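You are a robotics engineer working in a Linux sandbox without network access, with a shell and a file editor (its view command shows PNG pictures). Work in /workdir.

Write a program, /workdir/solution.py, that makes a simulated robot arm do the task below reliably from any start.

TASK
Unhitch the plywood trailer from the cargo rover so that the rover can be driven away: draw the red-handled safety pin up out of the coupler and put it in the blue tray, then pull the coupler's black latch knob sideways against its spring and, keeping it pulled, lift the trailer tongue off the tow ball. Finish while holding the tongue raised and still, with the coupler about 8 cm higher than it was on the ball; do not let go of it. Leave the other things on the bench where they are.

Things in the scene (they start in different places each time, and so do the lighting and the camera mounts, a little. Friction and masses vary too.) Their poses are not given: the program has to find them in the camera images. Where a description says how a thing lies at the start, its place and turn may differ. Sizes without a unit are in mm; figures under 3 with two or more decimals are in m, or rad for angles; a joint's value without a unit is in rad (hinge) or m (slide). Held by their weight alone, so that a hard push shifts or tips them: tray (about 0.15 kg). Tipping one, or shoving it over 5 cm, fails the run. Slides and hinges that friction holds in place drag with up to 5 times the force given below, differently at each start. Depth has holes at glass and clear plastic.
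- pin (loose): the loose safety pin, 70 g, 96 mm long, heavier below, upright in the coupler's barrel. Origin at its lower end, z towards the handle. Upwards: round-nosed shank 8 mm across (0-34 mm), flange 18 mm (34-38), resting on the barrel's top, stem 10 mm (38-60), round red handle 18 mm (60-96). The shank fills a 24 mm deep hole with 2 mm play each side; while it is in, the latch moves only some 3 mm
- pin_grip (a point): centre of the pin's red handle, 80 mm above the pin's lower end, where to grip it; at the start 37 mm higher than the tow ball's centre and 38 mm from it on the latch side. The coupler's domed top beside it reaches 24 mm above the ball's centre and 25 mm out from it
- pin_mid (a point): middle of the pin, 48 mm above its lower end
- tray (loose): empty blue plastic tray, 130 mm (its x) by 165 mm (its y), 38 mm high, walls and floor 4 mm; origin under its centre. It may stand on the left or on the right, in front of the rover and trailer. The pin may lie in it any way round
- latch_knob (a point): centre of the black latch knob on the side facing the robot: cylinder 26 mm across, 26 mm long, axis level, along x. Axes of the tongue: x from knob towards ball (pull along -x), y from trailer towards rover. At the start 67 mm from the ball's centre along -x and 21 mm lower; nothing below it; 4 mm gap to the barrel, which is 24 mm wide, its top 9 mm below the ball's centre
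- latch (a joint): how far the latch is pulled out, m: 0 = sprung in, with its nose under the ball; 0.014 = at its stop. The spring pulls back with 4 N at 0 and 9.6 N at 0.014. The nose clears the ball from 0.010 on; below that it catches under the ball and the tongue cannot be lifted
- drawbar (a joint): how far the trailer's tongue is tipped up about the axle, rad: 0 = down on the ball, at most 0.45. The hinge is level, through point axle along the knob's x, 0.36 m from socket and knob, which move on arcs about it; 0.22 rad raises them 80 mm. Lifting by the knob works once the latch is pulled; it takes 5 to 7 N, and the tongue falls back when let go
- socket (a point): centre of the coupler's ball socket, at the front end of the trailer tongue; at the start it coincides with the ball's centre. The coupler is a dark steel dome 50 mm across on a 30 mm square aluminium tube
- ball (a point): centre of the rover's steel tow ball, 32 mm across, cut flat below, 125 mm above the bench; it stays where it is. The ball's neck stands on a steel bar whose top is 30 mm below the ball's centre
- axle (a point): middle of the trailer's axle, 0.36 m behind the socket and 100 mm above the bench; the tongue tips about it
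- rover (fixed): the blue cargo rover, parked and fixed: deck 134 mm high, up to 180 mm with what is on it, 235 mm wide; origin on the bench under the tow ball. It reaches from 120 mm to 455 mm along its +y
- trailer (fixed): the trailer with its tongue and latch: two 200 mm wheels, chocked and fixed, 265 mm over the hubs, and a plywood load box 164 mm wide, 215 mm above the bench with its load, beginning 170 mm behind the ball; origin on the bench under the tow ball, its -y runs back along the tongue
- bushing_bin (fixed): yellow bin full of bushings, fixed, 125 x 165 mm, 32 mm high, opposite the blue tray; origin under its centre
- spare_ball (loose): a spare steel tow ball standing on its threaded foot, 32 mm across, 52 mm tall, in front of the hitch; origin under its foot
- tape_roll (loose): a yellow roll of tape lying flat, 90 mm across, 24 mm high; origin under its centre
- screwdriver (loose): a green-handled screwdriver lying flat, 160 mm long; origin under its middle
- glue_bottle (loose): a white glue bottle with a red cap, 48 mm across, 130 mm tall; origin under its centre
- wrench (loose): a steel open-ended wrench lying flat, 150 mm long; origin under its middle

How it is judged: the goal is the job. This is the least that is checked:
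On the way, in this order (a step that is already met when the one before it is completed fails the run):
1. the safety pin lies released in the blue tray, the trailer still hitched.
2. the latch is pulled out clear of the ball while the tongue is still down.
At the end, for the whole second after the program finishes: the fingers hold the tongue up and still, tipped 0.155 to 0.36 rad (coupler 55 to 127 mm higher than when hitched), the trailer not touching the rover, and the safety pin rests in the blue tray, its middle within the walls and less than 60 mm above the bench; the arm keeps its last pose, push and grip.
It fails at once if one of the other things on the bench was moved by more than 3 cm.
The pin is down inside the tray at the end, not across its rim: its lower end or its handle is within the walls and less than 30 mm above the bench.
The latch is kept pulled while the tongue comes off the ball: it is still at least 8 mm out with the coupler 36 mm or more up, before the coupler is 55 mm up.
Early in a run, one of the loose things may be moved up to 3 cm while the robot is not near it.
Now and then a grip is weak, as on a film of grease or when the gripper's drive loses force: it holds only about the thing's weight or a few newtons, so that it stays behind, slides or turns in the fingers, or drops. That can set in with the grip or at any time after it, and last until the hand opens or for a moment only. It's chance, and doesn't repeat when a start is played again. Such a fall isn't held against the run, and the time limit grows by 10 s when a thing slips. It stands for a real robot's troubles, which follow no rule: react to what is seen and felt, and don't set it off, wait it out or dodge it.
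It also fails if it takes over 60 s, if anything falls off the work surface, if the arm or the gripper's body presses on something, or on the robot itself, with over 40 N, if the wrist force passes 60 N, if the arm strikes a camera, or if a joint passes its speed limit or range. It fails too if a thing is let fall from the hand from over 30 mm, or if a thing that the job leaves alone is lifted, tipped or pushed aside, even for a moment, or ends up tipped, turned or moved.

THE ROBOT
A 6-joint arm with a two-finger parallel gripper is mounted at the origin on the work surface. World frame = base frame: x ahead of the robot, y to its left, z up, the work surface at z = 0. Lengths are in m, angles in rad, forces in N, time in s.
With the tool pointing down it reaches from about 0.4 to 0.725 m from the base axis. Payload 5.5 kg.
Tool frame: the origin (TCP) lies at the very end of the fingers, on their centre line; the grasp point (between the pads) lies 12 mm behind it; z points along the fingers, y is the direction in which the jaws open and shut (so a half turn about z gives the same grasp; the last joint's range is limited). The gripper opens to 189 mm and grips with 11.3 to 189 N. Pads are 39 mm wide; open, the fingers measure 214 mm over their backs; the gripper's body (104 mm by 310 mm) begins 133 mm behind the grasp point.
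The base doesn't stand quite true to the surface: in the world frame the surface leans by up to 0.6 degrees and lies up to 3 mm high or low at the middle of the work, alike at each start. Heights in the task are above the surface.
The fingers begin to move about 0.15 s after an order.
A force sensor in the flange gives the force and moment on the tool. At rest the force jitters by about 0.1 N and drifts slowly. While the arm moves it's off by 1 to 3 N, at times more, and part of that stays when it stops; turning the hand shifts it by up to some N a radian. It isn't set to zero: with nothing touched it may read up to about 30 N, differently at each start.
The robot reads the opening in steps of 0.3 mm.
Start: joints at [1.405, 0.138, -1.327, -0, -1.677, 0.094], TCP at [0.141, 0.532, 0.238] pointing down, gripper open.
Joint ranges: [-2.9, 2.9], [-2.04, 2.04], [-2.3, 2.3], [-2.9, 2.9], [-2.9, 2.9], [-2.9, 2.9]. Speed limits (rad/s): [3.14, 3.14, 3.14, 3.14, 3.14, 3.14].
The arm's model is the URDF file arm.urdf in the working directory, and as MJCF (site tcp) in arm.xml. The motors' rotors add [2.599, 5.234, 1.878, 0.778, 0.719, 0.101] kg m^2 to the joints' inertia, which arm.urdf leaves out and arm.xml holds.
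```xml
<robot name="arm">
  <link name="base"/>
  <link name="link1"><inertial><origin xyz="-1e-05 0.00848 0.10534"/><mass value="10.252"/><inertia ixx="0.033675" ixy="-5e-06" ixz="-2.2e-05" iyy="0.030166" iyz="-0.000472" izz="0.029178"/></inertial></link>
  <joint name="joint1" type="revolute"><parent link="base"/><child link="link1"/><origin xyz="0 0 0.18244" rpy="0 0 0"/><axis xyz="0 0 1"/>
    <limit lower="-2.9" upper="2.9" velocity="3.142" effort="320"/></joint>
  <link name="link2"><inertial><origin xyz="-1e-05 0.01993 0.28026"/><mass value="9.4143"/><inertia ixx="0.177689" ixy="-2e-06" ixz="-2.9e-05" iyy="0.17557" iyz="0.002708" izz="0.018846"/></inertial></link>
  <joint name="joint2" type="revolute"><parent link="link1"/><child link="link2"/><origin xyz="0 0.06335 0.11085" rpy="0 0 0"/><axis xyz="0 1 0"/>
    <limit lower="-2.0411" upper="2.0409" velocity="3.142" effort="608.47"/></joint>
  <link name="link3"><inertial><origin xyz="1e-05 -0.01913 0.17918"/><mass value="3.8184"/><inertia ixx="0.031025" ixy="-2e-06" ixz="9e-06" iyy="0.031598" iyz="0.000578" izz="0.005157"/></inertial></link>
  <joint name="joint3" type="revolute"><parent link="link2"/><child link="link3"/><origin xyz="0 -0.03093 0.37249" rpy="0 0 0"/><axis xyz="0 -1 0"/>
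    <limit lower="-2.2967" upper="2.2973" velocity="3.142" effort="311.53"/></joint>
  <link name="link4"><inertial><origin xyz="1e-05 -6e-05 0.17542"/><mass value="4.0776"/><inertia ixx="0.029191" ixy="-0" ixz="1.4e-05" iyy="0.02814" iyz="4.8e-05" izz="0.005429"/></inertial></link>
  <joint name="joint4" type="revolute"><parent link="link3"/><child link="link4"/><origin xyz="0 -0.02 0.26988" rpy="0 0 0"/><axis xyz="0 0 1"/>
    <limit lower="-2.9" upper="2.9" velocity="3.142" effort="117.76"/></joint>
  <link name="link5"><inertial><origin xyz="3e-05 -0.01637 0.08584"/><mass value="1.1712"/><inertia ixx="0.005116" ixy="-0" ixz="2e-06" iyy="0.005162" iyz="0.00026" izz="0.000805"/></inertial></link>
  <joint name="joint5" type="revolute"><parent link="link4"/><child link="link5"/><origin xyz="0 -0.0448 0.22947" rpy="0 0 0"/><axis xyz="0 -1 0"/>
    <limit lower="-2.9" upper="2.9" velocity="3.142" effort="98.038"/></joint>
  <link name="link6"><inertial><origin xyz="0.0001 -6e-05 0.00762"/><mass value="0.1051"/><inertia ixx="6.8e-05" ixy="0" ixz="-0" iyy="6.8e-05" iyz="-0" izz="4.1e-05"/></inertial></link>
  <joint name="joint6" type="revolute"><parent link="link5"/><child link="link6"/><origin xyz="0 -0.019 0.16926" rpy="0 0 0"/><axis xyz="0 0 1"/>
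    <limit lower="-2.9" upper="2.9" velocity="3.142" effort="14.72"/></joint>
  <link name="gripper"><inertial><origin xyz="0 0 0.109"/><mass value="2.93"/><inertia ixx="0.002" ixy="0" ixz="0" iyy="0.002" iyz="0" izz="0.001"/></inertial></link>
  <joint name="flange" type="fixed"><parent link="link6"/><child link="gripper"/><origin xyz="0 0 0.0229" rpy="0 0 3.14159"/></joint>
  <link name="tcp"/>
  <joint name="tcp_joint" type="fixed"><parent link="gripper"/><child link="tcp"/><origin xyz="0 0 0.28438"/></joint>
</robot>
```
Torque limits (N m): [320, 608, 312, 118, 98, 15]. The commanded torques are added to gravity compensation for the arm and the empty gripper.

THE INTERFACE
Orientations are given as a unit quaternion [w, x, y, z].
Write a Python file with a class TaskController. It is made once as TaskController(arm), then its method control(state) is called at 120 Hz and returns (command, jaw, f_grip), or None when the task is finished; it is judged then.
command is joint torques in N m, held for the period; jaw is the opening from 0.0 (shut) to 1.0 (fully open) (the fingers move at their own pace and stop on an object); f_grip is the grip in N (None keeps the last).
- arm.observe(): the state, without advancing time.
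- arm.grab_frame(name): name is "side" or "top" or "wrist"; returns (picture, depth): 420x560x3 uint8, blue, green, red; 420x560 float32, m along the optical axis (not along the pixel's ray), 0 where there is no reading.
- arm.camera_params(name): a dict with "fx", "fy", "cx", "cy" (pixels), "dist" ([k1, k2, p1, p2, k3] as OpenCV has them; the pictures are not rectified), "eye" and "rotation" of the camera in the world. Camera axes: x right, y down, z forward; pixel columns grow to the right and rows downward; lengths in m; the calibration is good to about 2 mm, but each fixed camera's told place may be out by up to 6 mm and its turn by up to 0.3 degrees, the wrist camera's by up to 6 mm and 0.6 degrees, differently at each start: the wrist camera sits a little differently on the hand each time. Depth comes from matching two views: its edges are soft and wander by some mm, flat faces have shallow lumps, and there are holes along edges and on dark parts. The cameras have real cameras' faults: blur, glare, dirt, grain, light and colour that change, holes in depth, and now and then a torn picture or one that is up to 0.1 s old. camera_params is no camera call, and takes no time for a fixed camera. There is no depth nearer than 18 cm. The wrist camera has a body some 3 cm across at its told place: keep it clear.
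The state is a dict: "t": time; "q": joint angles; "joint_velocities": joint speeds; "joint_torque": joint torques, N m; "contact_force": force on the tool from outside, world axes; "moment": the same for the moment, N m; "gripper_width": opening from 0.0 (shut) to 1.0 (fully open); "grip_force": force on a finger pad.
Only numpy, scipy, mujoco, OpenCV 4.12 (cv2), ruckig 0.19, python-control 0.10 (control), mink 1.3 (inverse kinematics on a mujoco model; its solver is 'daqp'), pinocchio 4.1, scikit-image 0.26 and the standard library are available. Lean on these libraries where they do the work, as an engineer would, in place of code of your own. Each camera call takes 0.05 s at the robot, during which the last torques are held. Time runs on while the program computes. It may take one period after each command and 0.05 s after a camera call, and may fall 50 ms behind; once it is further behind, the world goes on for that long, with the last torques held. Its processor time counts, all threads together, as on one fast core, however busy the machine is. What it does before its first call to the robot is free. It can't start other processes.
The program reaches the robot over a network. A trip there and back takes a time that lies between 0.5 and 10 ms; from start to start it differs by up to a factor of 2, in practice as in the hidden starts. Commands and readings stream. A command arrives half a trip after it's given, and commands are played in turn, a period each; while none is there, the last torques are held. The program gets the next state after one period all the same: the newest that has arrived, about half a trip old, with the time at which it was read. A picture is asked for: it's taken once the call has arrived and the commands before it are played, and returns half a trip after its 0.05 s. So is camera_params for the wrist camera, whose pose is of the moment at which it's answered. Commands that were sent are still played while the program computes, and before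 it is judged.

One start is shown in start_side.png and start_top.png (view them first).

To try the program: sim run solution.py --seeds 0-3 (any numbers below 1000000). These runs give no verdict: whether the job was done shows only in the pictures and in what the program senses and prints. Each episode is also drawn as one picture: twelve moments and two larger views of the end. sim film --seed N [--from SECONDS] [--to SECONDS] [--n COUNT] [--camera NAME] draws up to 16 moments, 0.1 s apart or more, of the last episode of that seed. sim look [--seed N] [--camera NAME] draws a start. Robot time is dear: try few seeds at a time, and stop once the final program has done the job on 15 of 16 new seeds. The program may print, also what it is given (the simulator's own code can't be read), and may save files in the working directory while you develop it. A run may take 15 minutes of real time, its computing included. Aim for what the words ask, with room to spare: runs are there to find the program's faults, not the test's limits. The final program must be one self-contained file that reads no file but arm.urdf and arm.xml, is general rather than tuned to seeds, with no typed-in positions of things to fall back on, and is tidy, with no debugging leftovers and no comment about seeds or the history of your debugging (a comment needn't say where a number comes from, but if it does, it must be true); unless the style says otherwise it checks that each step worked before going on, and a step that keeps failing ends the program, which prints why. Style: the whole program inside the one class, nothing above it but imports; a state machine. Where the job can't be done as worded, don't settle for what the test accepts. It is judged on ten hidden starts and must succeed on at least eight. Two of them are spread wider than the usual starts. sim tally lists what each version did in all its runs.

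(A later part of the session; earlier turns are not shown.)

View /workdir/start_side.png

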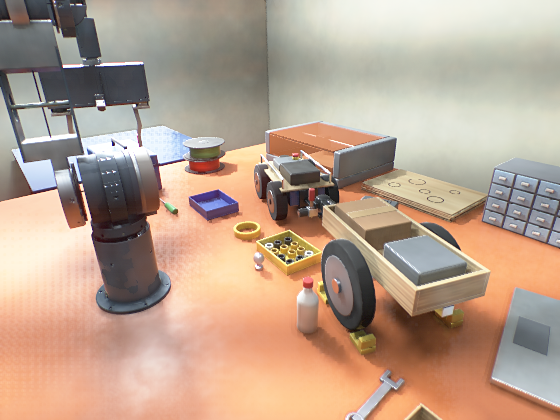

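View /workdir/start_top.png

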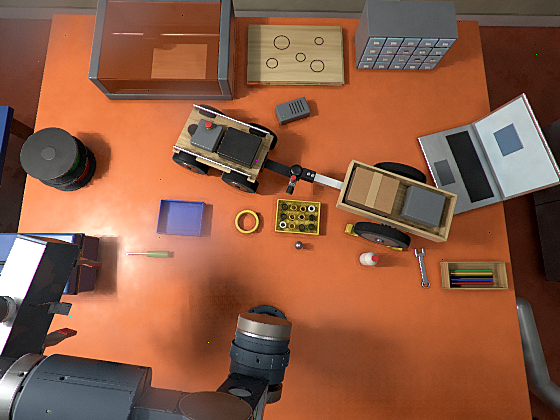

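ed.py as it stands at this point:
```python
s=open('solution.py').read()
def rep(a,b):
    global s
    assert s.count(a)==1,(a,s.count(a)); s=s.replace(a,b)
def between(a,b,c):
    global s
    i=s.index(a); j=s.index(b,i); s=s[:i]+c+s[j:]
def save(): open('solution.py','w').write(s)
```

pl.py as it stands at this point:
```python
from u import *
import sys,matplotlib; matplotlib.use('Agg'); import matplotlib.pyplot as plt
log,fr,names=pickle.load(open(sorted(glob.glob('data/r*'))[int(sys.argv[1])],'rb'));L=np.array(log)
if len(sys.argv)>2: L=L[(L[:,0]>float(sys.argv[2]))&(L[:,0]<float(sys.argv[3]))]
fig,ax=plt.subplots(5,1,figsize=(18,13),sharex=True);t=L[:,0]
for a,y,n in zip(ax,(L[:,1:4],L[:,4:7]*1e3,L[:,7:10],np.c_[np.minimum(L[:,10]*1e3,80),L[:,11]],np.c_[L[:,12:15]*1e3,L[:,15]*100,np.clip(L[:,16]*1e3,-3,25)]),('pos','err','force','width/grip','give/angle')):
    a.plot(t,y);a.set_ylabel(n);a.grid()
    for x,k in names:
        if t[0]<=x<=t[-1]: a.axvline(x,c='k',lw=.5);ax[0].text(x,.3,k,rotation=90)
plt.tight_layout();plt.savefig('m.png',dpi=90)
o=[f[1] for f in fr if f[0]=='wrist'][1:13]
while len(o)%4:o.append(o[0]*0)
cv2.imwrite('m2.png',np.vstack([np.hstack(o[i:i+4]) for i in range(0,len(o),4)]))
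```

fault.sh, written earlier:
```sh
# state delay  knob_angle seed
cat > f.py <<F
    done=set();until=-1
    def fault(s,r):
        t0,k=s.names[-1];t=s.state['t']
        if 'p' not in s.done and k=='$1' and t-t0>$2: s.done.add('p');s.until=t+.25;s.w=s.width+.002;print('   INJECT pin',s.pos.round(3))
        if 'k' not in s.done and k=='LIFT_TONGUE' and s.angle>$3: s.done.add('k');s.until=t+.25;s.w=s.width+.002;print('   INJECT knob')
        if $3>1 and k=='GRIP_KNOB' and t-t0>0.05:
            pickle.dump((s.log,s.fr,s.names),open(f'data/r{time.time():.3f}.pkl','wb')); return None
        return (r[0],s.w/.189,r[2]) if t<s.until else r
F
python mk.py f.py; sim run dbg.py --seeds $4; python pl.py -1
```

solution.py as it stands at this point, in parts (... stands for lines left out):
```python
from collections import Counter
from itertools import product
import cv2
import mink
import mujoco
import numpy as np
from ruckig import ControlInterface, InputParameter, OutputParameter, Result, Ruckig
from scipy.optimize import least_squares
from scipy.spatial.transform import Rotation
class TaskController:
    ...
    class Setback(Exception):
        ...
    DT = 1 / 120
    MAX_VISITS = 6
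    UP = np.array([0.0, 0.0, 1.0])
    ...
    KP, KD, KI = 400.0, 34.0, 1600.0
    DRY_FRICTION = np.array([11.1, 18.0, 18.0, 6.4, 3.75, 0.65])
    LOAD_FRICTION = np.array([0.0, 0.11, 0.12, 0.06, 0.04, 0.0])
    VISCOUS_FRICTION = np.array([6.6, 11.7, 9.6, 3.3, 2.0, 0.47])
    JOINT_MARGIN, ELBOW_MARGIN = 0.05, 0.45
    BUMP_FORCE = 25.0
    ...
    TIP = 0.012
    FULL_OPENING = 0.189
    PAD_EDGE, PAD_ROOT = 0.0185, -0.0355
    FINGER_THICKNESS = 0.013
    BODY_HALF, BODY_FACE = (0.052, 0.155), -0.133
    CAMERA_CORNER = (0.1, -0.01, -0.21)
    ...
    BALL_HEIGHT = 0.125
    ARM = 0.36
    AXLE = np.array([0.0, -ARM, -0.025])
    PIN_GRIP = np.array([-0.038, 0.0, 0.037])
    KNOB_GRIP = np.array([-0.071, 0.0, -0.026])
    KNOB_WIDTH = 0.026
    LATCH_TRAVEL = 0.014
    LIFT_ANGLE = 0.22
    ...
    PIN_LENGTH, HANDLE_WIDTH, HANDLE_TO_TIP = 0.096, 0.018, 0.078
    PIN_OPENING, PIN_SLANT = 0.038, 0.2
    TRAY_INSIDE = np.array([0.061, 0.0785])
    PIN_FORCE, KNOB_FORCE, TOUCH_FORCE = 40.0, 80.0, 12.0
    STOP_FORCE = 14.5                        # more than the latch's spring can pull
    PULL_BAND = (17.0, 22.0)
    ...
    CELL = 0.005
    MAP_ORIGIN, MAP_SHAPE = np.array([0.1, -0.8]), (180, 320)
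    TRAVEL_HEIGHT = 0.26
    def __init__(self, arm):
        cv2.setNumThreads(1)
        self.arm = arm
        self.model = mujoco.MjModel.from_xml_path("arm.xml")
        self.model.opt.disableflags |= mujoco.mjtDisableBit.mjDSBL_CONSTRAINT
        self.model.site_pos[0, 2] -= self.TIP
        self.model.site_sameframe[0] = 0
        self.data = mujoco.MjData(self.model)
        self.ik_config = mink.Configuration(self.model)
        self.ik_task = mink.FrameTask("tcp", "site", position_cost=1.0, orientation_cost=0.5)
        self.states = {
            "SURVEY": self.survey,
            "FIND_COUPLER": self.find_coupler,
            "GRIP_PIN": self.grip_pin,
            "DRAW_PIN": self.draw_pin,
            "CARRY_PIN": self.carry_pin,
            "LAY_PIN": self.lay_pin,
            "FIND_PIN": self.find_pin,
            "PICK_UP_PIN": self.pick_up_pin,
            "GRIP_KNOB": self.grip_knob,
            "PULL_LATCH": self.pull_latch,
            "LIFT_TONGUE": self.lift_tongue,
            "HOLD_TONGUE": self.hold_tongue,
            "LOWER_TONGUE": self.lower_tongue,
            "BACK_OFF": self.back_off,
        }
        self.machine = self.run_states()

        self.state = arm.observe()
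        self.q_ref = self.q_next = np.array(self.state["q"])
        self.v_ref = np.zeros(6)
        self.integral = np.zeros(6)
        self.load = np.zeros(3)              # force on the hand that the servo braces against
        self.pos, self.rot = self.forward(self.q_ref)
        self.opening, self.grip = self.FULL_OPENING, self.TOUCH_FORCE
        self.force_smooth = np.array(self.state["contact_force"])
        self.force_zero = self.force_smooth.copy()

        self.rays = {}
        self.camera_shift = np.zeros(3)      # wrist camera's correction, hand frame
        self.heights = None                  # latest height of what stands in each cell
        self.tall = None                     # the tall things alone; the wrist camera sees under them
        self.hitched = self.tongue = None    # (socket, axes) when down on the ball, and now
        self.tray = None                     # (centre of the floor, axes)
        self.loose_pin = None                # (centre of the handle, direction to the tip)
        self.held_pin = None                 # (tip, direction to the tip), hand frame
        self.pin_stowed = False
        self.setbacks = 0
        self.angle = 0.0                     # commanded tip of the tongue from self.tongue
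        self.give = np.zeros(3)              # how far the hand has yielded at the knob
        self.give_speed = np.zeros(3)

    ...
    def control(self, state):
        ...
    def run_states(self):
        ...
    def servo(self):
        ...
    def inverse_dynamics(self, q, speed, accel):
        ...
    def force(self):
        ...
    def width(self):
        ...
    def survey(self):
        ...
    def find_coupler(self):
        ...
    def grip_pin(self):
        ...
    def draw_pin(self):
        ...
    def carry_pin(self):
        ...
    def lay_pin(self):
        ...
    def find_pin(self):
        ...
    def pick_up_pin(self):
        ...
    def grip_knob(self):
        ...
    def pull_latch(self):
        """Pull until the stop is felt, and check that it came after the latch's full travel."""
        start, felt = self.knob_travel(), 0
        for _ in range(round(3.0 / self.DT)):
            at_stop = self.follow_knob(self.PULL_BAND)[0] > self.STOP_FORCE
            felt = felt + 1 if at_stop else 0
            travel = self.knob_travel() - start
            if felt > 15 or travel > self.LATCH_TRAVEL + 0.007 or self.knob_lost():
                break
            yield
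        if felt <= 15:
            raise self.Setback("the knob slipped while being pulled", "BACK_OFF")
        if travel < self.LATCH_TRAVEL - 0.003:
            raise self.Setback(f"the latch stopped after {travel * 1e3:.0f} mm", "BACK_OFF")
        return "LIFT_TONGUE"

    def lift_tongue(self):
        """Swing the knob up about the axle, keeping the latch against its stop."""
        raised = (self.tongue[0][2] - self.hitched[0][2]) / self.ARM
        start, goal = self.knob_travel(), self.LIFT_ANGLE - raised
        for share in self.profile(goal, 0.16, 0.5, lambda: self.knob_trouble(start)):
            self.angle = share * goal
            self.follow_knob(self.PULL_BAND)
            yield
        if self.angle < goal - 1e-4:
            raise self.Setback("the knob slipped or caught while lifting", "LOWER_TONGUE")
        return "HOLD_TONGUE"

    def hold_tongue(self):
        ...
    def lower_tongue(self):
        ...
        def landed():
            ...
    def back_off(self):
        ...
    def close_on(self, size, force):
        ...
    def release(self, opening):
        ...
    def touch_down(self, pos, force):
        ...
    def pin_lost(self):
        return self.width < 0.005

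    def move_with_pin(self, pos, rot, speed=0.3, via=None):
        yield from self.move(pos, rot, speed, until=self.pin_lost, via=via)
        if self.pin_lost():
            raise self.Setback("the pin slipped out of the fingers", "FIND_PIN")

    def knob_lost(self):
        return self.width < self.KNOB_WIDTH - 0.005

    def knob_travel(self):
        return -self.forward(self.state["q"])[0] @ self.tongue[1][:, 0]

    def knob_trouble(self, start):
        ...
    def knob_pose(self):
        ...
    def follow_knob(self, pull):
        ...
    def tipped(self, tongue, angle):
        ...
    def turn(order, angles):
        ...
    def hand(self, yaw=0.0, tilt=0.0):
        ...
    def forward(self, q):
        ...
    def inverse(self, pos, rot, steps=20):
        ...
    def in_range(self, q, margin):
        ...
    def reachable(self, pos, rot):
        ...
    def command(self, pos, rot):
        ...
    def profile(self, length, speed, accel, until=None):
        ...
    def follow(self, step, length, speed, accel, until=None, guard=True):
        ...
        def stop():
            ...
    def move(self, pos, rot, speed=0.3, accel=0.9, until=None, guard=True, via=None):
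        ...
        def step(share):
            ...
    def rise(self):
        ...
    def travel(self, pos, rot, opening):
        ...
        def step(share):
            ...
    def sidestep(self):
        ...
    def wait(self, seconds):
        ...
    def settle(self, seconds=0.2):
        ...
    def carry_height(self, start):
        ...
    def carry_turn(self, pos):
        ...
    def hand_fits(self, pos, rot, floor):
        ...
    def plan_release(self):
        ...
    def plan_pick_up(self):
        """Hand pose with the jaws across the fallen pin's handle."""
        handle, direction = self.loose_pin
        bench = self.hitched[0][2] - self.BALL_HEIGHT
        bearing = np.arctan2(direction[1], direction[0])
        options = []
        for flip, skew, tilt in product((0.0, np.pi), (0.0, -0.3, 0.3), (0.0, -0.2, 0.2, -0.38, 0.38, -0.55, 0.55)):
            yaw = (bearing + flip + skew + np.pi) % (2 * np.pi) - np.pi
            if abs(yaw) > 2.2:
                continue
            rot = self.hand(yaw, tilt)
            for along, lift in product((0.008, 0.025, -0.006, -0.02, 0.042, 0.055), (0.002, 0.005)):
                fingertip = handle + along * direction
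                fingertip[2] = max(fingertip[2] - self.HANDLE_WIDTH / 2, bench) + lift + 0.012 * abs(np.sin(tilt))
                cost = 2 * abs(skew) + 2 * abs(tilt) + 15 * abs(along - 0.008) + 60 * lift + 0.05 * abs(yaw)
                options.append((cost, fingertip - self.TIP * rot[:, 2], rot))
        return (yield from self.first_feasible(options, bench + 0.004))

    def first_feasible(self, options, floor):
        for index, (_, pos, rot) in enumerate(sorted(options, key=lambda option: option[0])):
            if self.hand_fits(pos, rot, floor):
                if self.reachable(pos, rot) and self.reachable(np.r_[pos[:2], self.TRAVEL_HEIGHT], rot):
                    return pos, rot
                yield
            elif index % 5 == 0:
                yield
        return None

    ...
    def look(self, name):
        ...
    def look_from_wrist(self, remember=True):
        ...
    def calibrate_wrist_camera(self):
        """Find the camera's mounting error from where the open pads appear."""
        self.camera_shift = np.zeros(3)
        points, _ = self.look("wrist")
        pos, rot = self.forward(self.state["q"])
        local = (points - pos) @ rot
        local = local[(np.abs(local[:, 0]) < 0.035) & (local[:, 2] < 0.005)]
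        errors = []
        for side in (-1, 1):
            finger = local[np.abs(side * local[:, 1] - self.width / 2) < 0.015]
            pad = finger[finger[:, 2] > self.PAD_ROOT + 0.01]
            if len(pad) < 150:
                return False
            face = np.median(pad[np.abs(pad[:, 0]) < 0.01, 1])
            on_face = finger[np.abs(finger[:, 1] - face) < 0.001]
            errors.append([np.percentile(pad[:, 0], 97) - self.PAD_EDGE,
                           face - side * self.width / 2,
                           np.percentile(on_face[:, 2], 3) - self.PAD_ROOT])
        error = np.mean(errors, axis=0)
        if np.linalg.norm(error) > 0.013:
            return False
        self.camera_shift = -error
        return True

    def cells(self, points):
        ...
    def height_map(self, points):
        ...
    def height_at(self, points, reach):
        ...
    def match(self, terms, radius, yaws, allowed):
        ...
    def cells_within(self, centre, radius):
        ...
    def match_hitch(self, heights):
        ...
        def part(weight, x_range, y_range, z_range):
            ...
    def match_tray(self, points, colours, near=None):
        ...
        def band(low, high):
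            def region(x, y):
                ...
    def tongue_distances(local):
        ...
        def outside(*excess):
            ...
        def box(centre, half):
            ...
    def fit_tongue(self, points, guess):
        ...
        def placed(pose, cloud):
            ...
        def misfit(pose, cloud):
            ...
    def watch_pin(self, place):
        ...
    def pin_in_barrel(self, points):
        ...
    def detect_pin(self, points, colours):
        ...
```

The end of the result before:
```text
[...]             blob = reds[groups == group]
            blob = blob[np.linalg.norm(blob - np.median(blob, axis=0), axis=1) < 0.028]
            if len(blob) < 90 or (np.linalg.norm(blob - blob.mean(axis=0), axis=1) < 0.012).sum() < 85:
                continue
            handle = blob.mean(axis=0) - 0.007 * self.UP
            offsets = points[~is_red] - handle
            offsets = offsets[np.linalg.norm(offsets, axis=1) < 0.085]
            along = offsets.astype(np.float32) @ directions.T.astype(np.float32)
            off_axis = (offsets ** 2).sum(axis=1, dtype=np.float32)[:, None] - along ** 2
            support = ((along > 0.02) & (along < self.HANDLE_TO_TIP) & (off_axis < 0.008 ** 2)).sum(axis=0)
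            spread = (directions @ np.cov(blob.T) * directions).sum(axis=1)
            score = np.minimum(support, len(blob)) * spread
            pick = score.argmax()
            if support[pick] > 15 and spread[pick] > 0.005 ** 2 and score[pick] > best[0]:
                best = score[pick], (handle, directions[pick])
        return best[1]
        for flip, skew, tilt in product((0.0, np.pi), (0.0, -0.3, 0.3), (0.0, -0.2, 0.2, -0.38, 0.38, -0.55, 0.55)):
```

```bash
cd /workdir; python - <<'E'
from ed import *
rep("""            if len(pad) < 150:
                return False
            face = np.median(pad[np.abs(pad[:, 0]) < 0.01, 1])
""","""            middle = pad[np.abs(pad[:, 0]) < 0.01]
            if len(middle) < 80:
                return False
            face = np.percentile(middle[:, 1], 50, method="nearest")
""")
rep("""        if travel < self.LATCH_TRAVEL - 0.003:
""","""        seated = self.tongue_angle() < 0.012    # off its seat, the ball may already hold the latch out
        if seated and travel < self.LATCH_TRAVEL - 0.003:
""")
rep("""        raised = (self.tongue[0][2] - self.hitched[0][2]) / self.ARM
        start, goal = self.knob_travel(), self.LIFT_ANGLE - raised
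""","""        start, goal = self.knob_travel(), self.LIFT_ANGLE - self.tongue_angle()
""")
rep("""    def knob_lost(self):""",'''    def tongue_angle(self):
        """How far the tongue was tipped up when last seen."""
        return (self.tongue[0][2] - self.hitched[0][2]) / self.ARM

    def knob_lost(self):''')
rep("""        for flip, skew, tilt in product((0.0, np.pi), (0.0, -0.3, 0.3), (0.0, -0.2, 0.2, -0.38, 0.38, -0.55, 0.55)):
""","""        tilts = (0.0, -0.2, 0.2, -0.38, 0.38, -0.55, 0.55)
        for flip, skew, tilt in product((0.0, np.pi), (0.0, -0.3, 0.3), tilts):
""")
rep("    def first_feasible(self, options, floor):\n",'    def first_feasible(self, options, floor):\n        """The cheapest of the (cost, pos, rot) options that is free and within reach, or None."""\n')
rep("# commanded tip of the tongue from self.tongue","# how far the hand has swung self.tongue up")
save()
E
bash fault.sh NONE 0 0.008 9; python pl.py -1 20 45
```

View /workdir/m.png

```text
seed 9: ran (34.62 s, 0.63 s of it while the program computed)
  peaks (forces smoothed over 0.04 s; joint_speed as a share of its limit): {'wrist_N': 22.28, 'joint_speed': 0.54}
  printed:
      0.0 s  SURVEY
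      1.4 s  FIND_COUPLER
      3.1 s  GRIP_PIN
      5.9 s  DRAW_PIN
      7.9 s  CARRY_PIN
     10.0 s  LAY_PIN
       plan [ 0.446 -0.294  0.06 ] [-120.   34.  180.]
     14.5 s  FIND_PIN
       pin [ 0.425 -0.331  0.01 ] [0.5  0.87 0.  ] tray [ 0.452 -0.283  0.002]
     18.1 s  FIND_COUPLER
     19.4 s  GRIP_KNOB
     22.4 s  PULL_LATCH
     23.6 s  LIFT_TONGUE
       INJECT knob
             the knob slipped or caught while lifting
     24.1 s  LOWER_TONGUE
     24.3 s  BACK_OFF
     25.3 s  FIND_COUPLER
     26.8 s  GRIP_KNOB
     29.8 s  PULL_LATCH
     31.0 s  LIFT_TONGUE
     32.8 s  HOLD_TONGUE
             the coupler is 79 mm up
     33.3 s  Done: pin in the tray, tongue held up.
seed 9 drawn, picture: /workdir/pics/film_37_9.png
1 run
```

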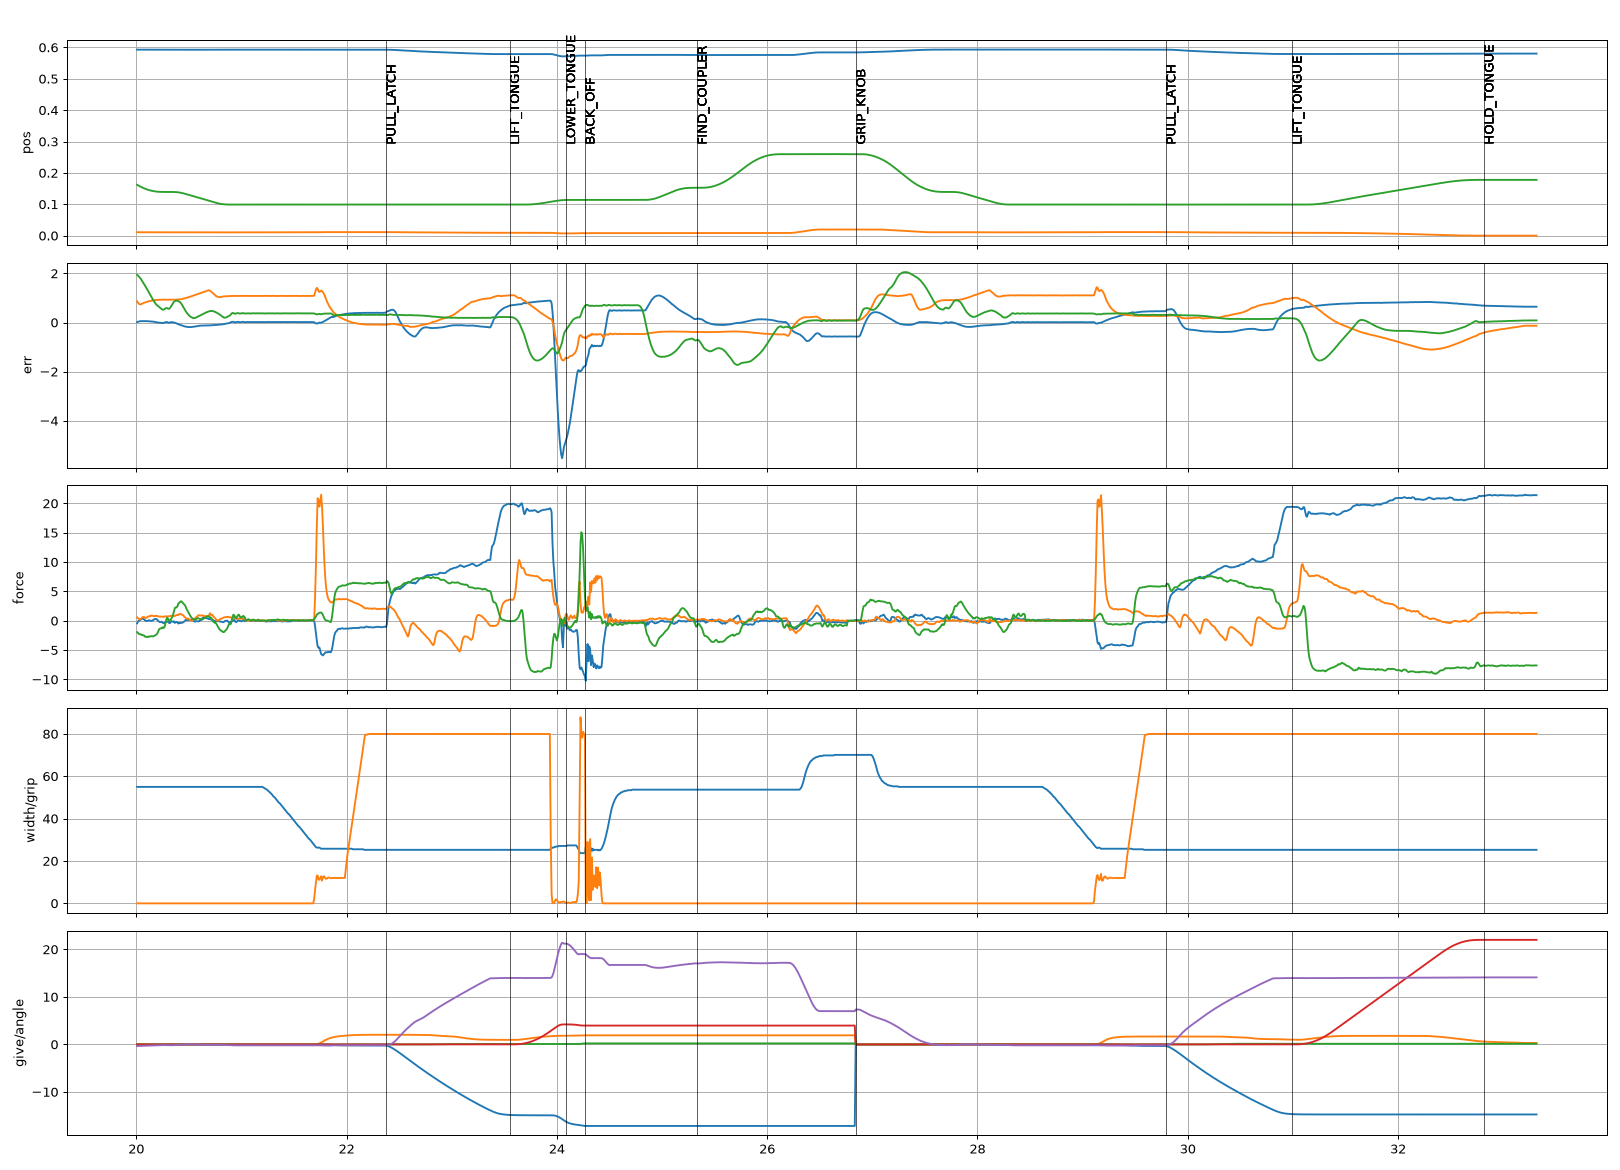

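```bash
cd /workdir; sim run solution.py --seeds 5000-5007 > a.txt; grep -vE '^ +[0-9.]+ s  (SURVEY|GRIP|DRAW|PULL|LIFT|HOLD|CARRY|LAY|FIND)|printed' a.txt; sim tally | tail -2
```

```text
seed 5000: ran (27.02 s, 0.63 s of it while the program computed)
  peaks (forces smoothed over 0.04 s; joint_speed as a share of its limit): {'wrist_N': 25.15, 'joint_speed': 0.54}
             the coupler is 79 mm up
     25.7 s  Done: pin in the tray, tongue held up.
seed 5001: ran (27.7 s, 0.53 s of it while the program computed)
  peaks (forces smoothed over 0.04 s; joint_speed as a share of its limit): {'wrist_N': 21.15, 'joint_speed': 0.54}
             the coupler is 79 mm up
     26.4 s  Done: pin in the tray, tongue held up.
seed 5002: ran (27.64 s, 0.63 s of it while the program computed)
  peaks (forces smoothed over 0.04 s; joint_speed as a share of its limit): {'wrist_N': 21.92, 'joint_speed': 0.54}
             the coupler is 78 mm up
     26.3 s  Done: pin in the tray, tongue held up.
seed 5003: ran (26.06 s, 0.53 s of it while the program computed)
  peaks (forces smoothed over 0.04 s; joint_speed as a share of its limit): {'wrist_N': 23.69, 'joint_speed': 0.54}
             the coupler is 79 mm up
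     24.8 s  Done: pin in the tray, tongue held up.
seed 5004: ran (26.99 s, 0.3 s of it while the program computed)
  peaks (forces smoothed over 0.04 s; joint_speed as a share of its limit): {'wrist_N': 22.85, 'joint_speed': 0.54}
             the coupler is 78 mm up
     25.7 s  Done: pin in the tray, tongue held up.
seed 5005: ran (33.82 s, 0.56 s of it while the program computed)
  peaks (forces smoothed over 0.04 s; joint_speed as a share of its limit): {'wrist_N': 21.9, 'joint_speed': 0.54}
             the pin stayed behind
      6.4 s  BACK_OFF
             the coupler is 78 mm up
     32.5 s  Done: pin in the tray, tongue held up.
seed 5006: ran (25.46 s, 0.51 s of it while the program computed)
  peaks (forces smoothed over 0.04 s; joint_speed as a share of its limit): {'wrist_N': 22.67, 'joint_speed': 0.52}
             the coupler is 78 mm up
     24.2 s  Done: pin in the tray, tongue held up.
seed 5007: ran (26.05 s, 0.48 s of it while the program computed)
  peaks (forces smoothed over 0.04 s; joint_speed as a share of its limit): {'wrist_N': 22.77, 'joint_speed': 0.54}
             the coupler is 79 mm up
     24.8 s  Done: pin in the tray, tongue held up.
seed 5000 drawn, picture: /workdir/pics/film_45_5000.png
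seed 5001 drawn, picture: /workdir/pics/film_45_5001.png
seed 5002 drawn, picture: /workdir/pics/film_45_5002.png
seed 5003 drawn, picture: /workdir/pics/film_45_5003.png
seed 5004 drawn, picture: /workdir/pics/film_45_5004.png
seed 5005 drawn, picture: /workdir/pics/film_45_5005.png
seed 5006 drawn, picture: /workdir/pics/film_45_5006.png
seed 5007 drawn, picture: /workdir/pics/film_45_5007.png
8 run
version 19, dbg.py: 1 runs, on seeds 9; peak wrist force 22 N, highest fall 4 mm, largest shift of a thing to be left alone 0 mm
version 20, solution.py as it stands: 8 runs, on seeds 5000-5007; peak wrist force 25 N, highest fall 6 mm, largest shift of a thing to be left alone 0 mm
```

```bash
cd /workdir; sim run solution.py --seeds 5008-5015 > b.txt; grep -vE '^ +[0-9.]+ s  (SURVEY|GRIP|DRAW|PULL|LIFT|HOLD|CARRY|LAY|FIND)|printed|drawn' b.txt; sim tally | tail -1; python -c "
import cv2,numpy as np,glob
fs=sorted(glob.glob('pics/film_*_50[01][0-9].png'),key=lambda f:f[-8:]);print(len(fs))
o=[]
for f in fs:
    i=cv2.imread(f);t=i[675:1125,600:][90:330,100:460];s=cv2.resize(i[450:675,900:1200][20:180,80:290],(315,240))
    x=np.hstack([t,s]);cv2.putText(x,f[-8:-4],(2,232),0,.6,(255,255,255),2);o.append(x)
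o+=[o[0]*0]*2
cv2.imwrite('m.png',np.vstack([np.hstack(o[i:i+3]) for i in range(0,18,3)]))"
```

View /workdir/m.png

```text
seed 5008: ran (26.32 s, 0.52 s of it while the program computed)
  peaks (forces smoothed over 0.04 s; joint_speed as a share of its limit): {'wrist_N': 22.98, 'joint_speed': 0.54}
             the coupler is 79 mm up
     25.0 s  Done: pin in the tray, tongue held up.
seed 5009: ran (26.67 s, 0.57 s of it while the program computed)
  peaks (forces smoothed over 0.04 s; joint_speed as a share of its limit): {'wrist_N': 24.99, 'joint_speed': 0.51}
             the coupler is 79 mm up
     25.4 s  Done: pin in the tray, tongue held up.
seed 5010: ran (26.52 s, 0.63 s of it while the program computed)
  peaks (forces smoothed over 0.04 s; joint_speed as a share of its limit): {'wrist_N': 21.58, 'joint_speed': 0.54}
             the coupler is 78 mm up
     25.2 s  Done: pin in the tray, tongue held up.
seed 5011: ran (26.9 s, 0.62 s of it while the program computed)
  peaks (forces smoothed over 0.04 s; joint_speed as a share of its limit): {'wrist_N': 24.9, 'joint_speed': 0.54}
             the coupler is 78 mm up
     25.6 s  Done: pin in the tray, tongue held up.
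seed 5012: ran (24.95 s, 0.58 s of it while the program computed)
  peaks (forces smoothed over 0.04 s; joint_speed as a share of its limit): {'wrist_N': 21.35, 'joint_speed': 0.52}
             the coupler is 79 mm up
     23.6 s  Done: pin in the tray, tongue held up.
seed 5013: ran (25.07 s, 0.53 s of it while the program computed)
  peaks (forces smoothed over 0.04 s; joint_speed as a share of its limit): {'wrist_N': 21.56, 'joint_speed': 0.5}
             the coupler is 79 mm up
     23.8 s  Done: pin in the tray, tongue held up.
seed 5014: ran (27.47 s, 0.52 s of it while the program computed)
  peaks (forces smoothed over 0.04 s; joint_speed as a share of its limit): {'wrist_N': 21.18, 'joint_speed': 0.54}
             the coupler is 78 mm up
     26.2 s  Done: pin in the tray, tongue held up.
seed 5015: ran (25.17 s, 0.4 s of it while the program computed)
  peaks (forces smoothed over 0.04 s; joint_speed as a share of its limit): {'wrist_N': 25.27, 'joint_speed': 0.54}
             the coupler is 78 mm up
     23.9 s  Done: pin in the tray, tongue held up.
8 run
version 20, solution.py as it stands: 16 runs, on seeds 5000-5015; peak wrist force 25 N, highest fall 9 mm, largest shift of a thing to be left alone 0 mm
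16
```

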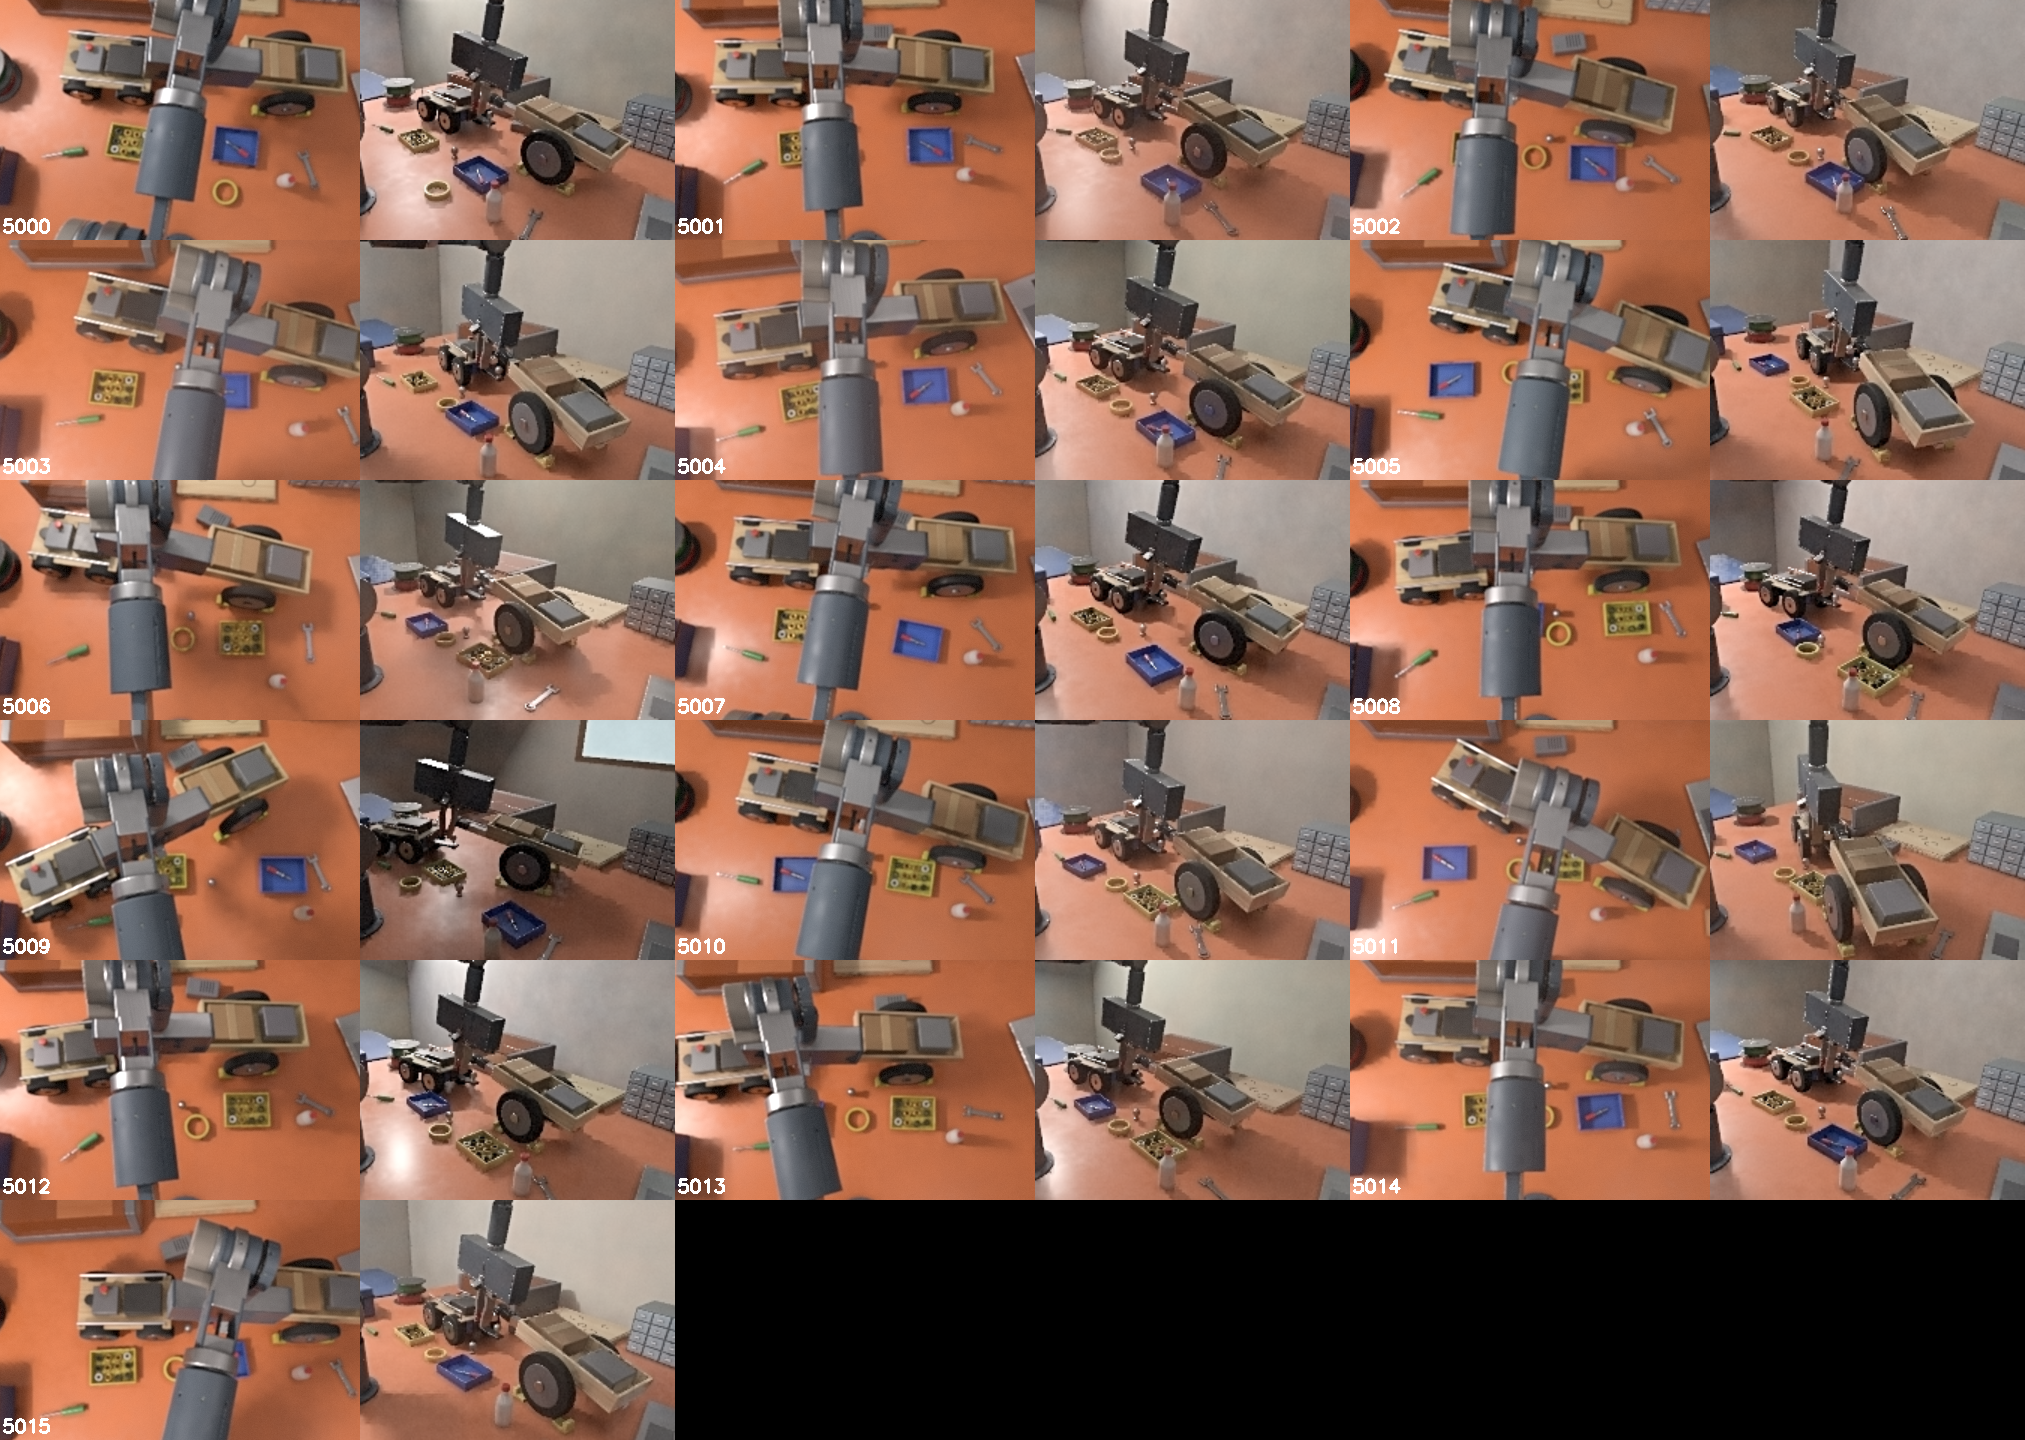

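```bash
cd /workdir; p=$(sim film --seed 5011 --from 25.5 --to 26.9 --n 4 --camera wrist | grep -o '/workdir[^ ]*png'); cp $p last.png; mkdir -p dev; mv cap.py p1.py u.py v?.py off*.py mk.py pl.py gr.py ed.py f.py dbg.py fault.sh m*.png ?.txt data dev/; ls; sim tally | tail -1
```

View /workdir/last.png

```text
arm.urdf
arm.xml
dev
last.png
pics
solution.py
start_side.png
start_top.png
version 20, solution.py as it stands: 16 runs, on seeds 5000-5015; peak wrist force 25 N, highest fall 9 mm, largest shift of a thing to be left alone 0 mm
```

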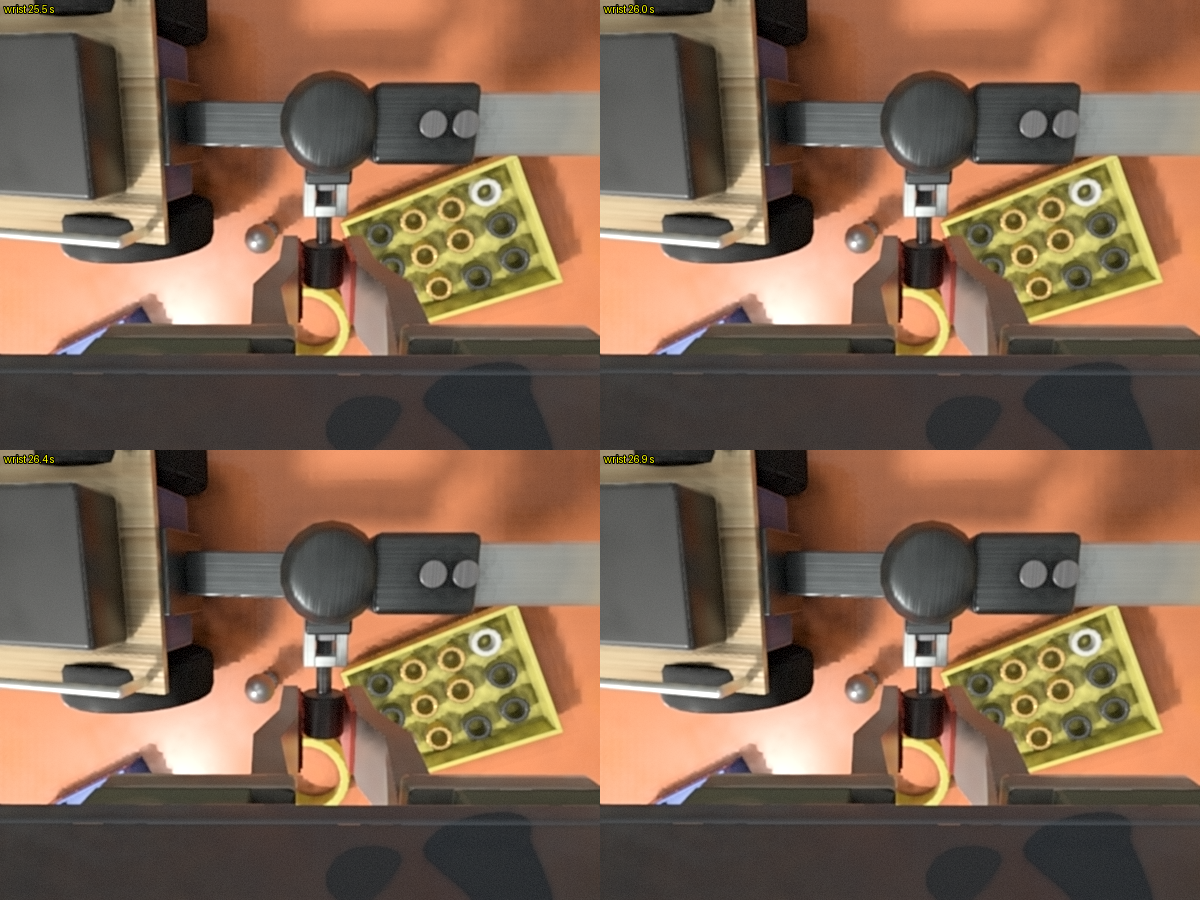

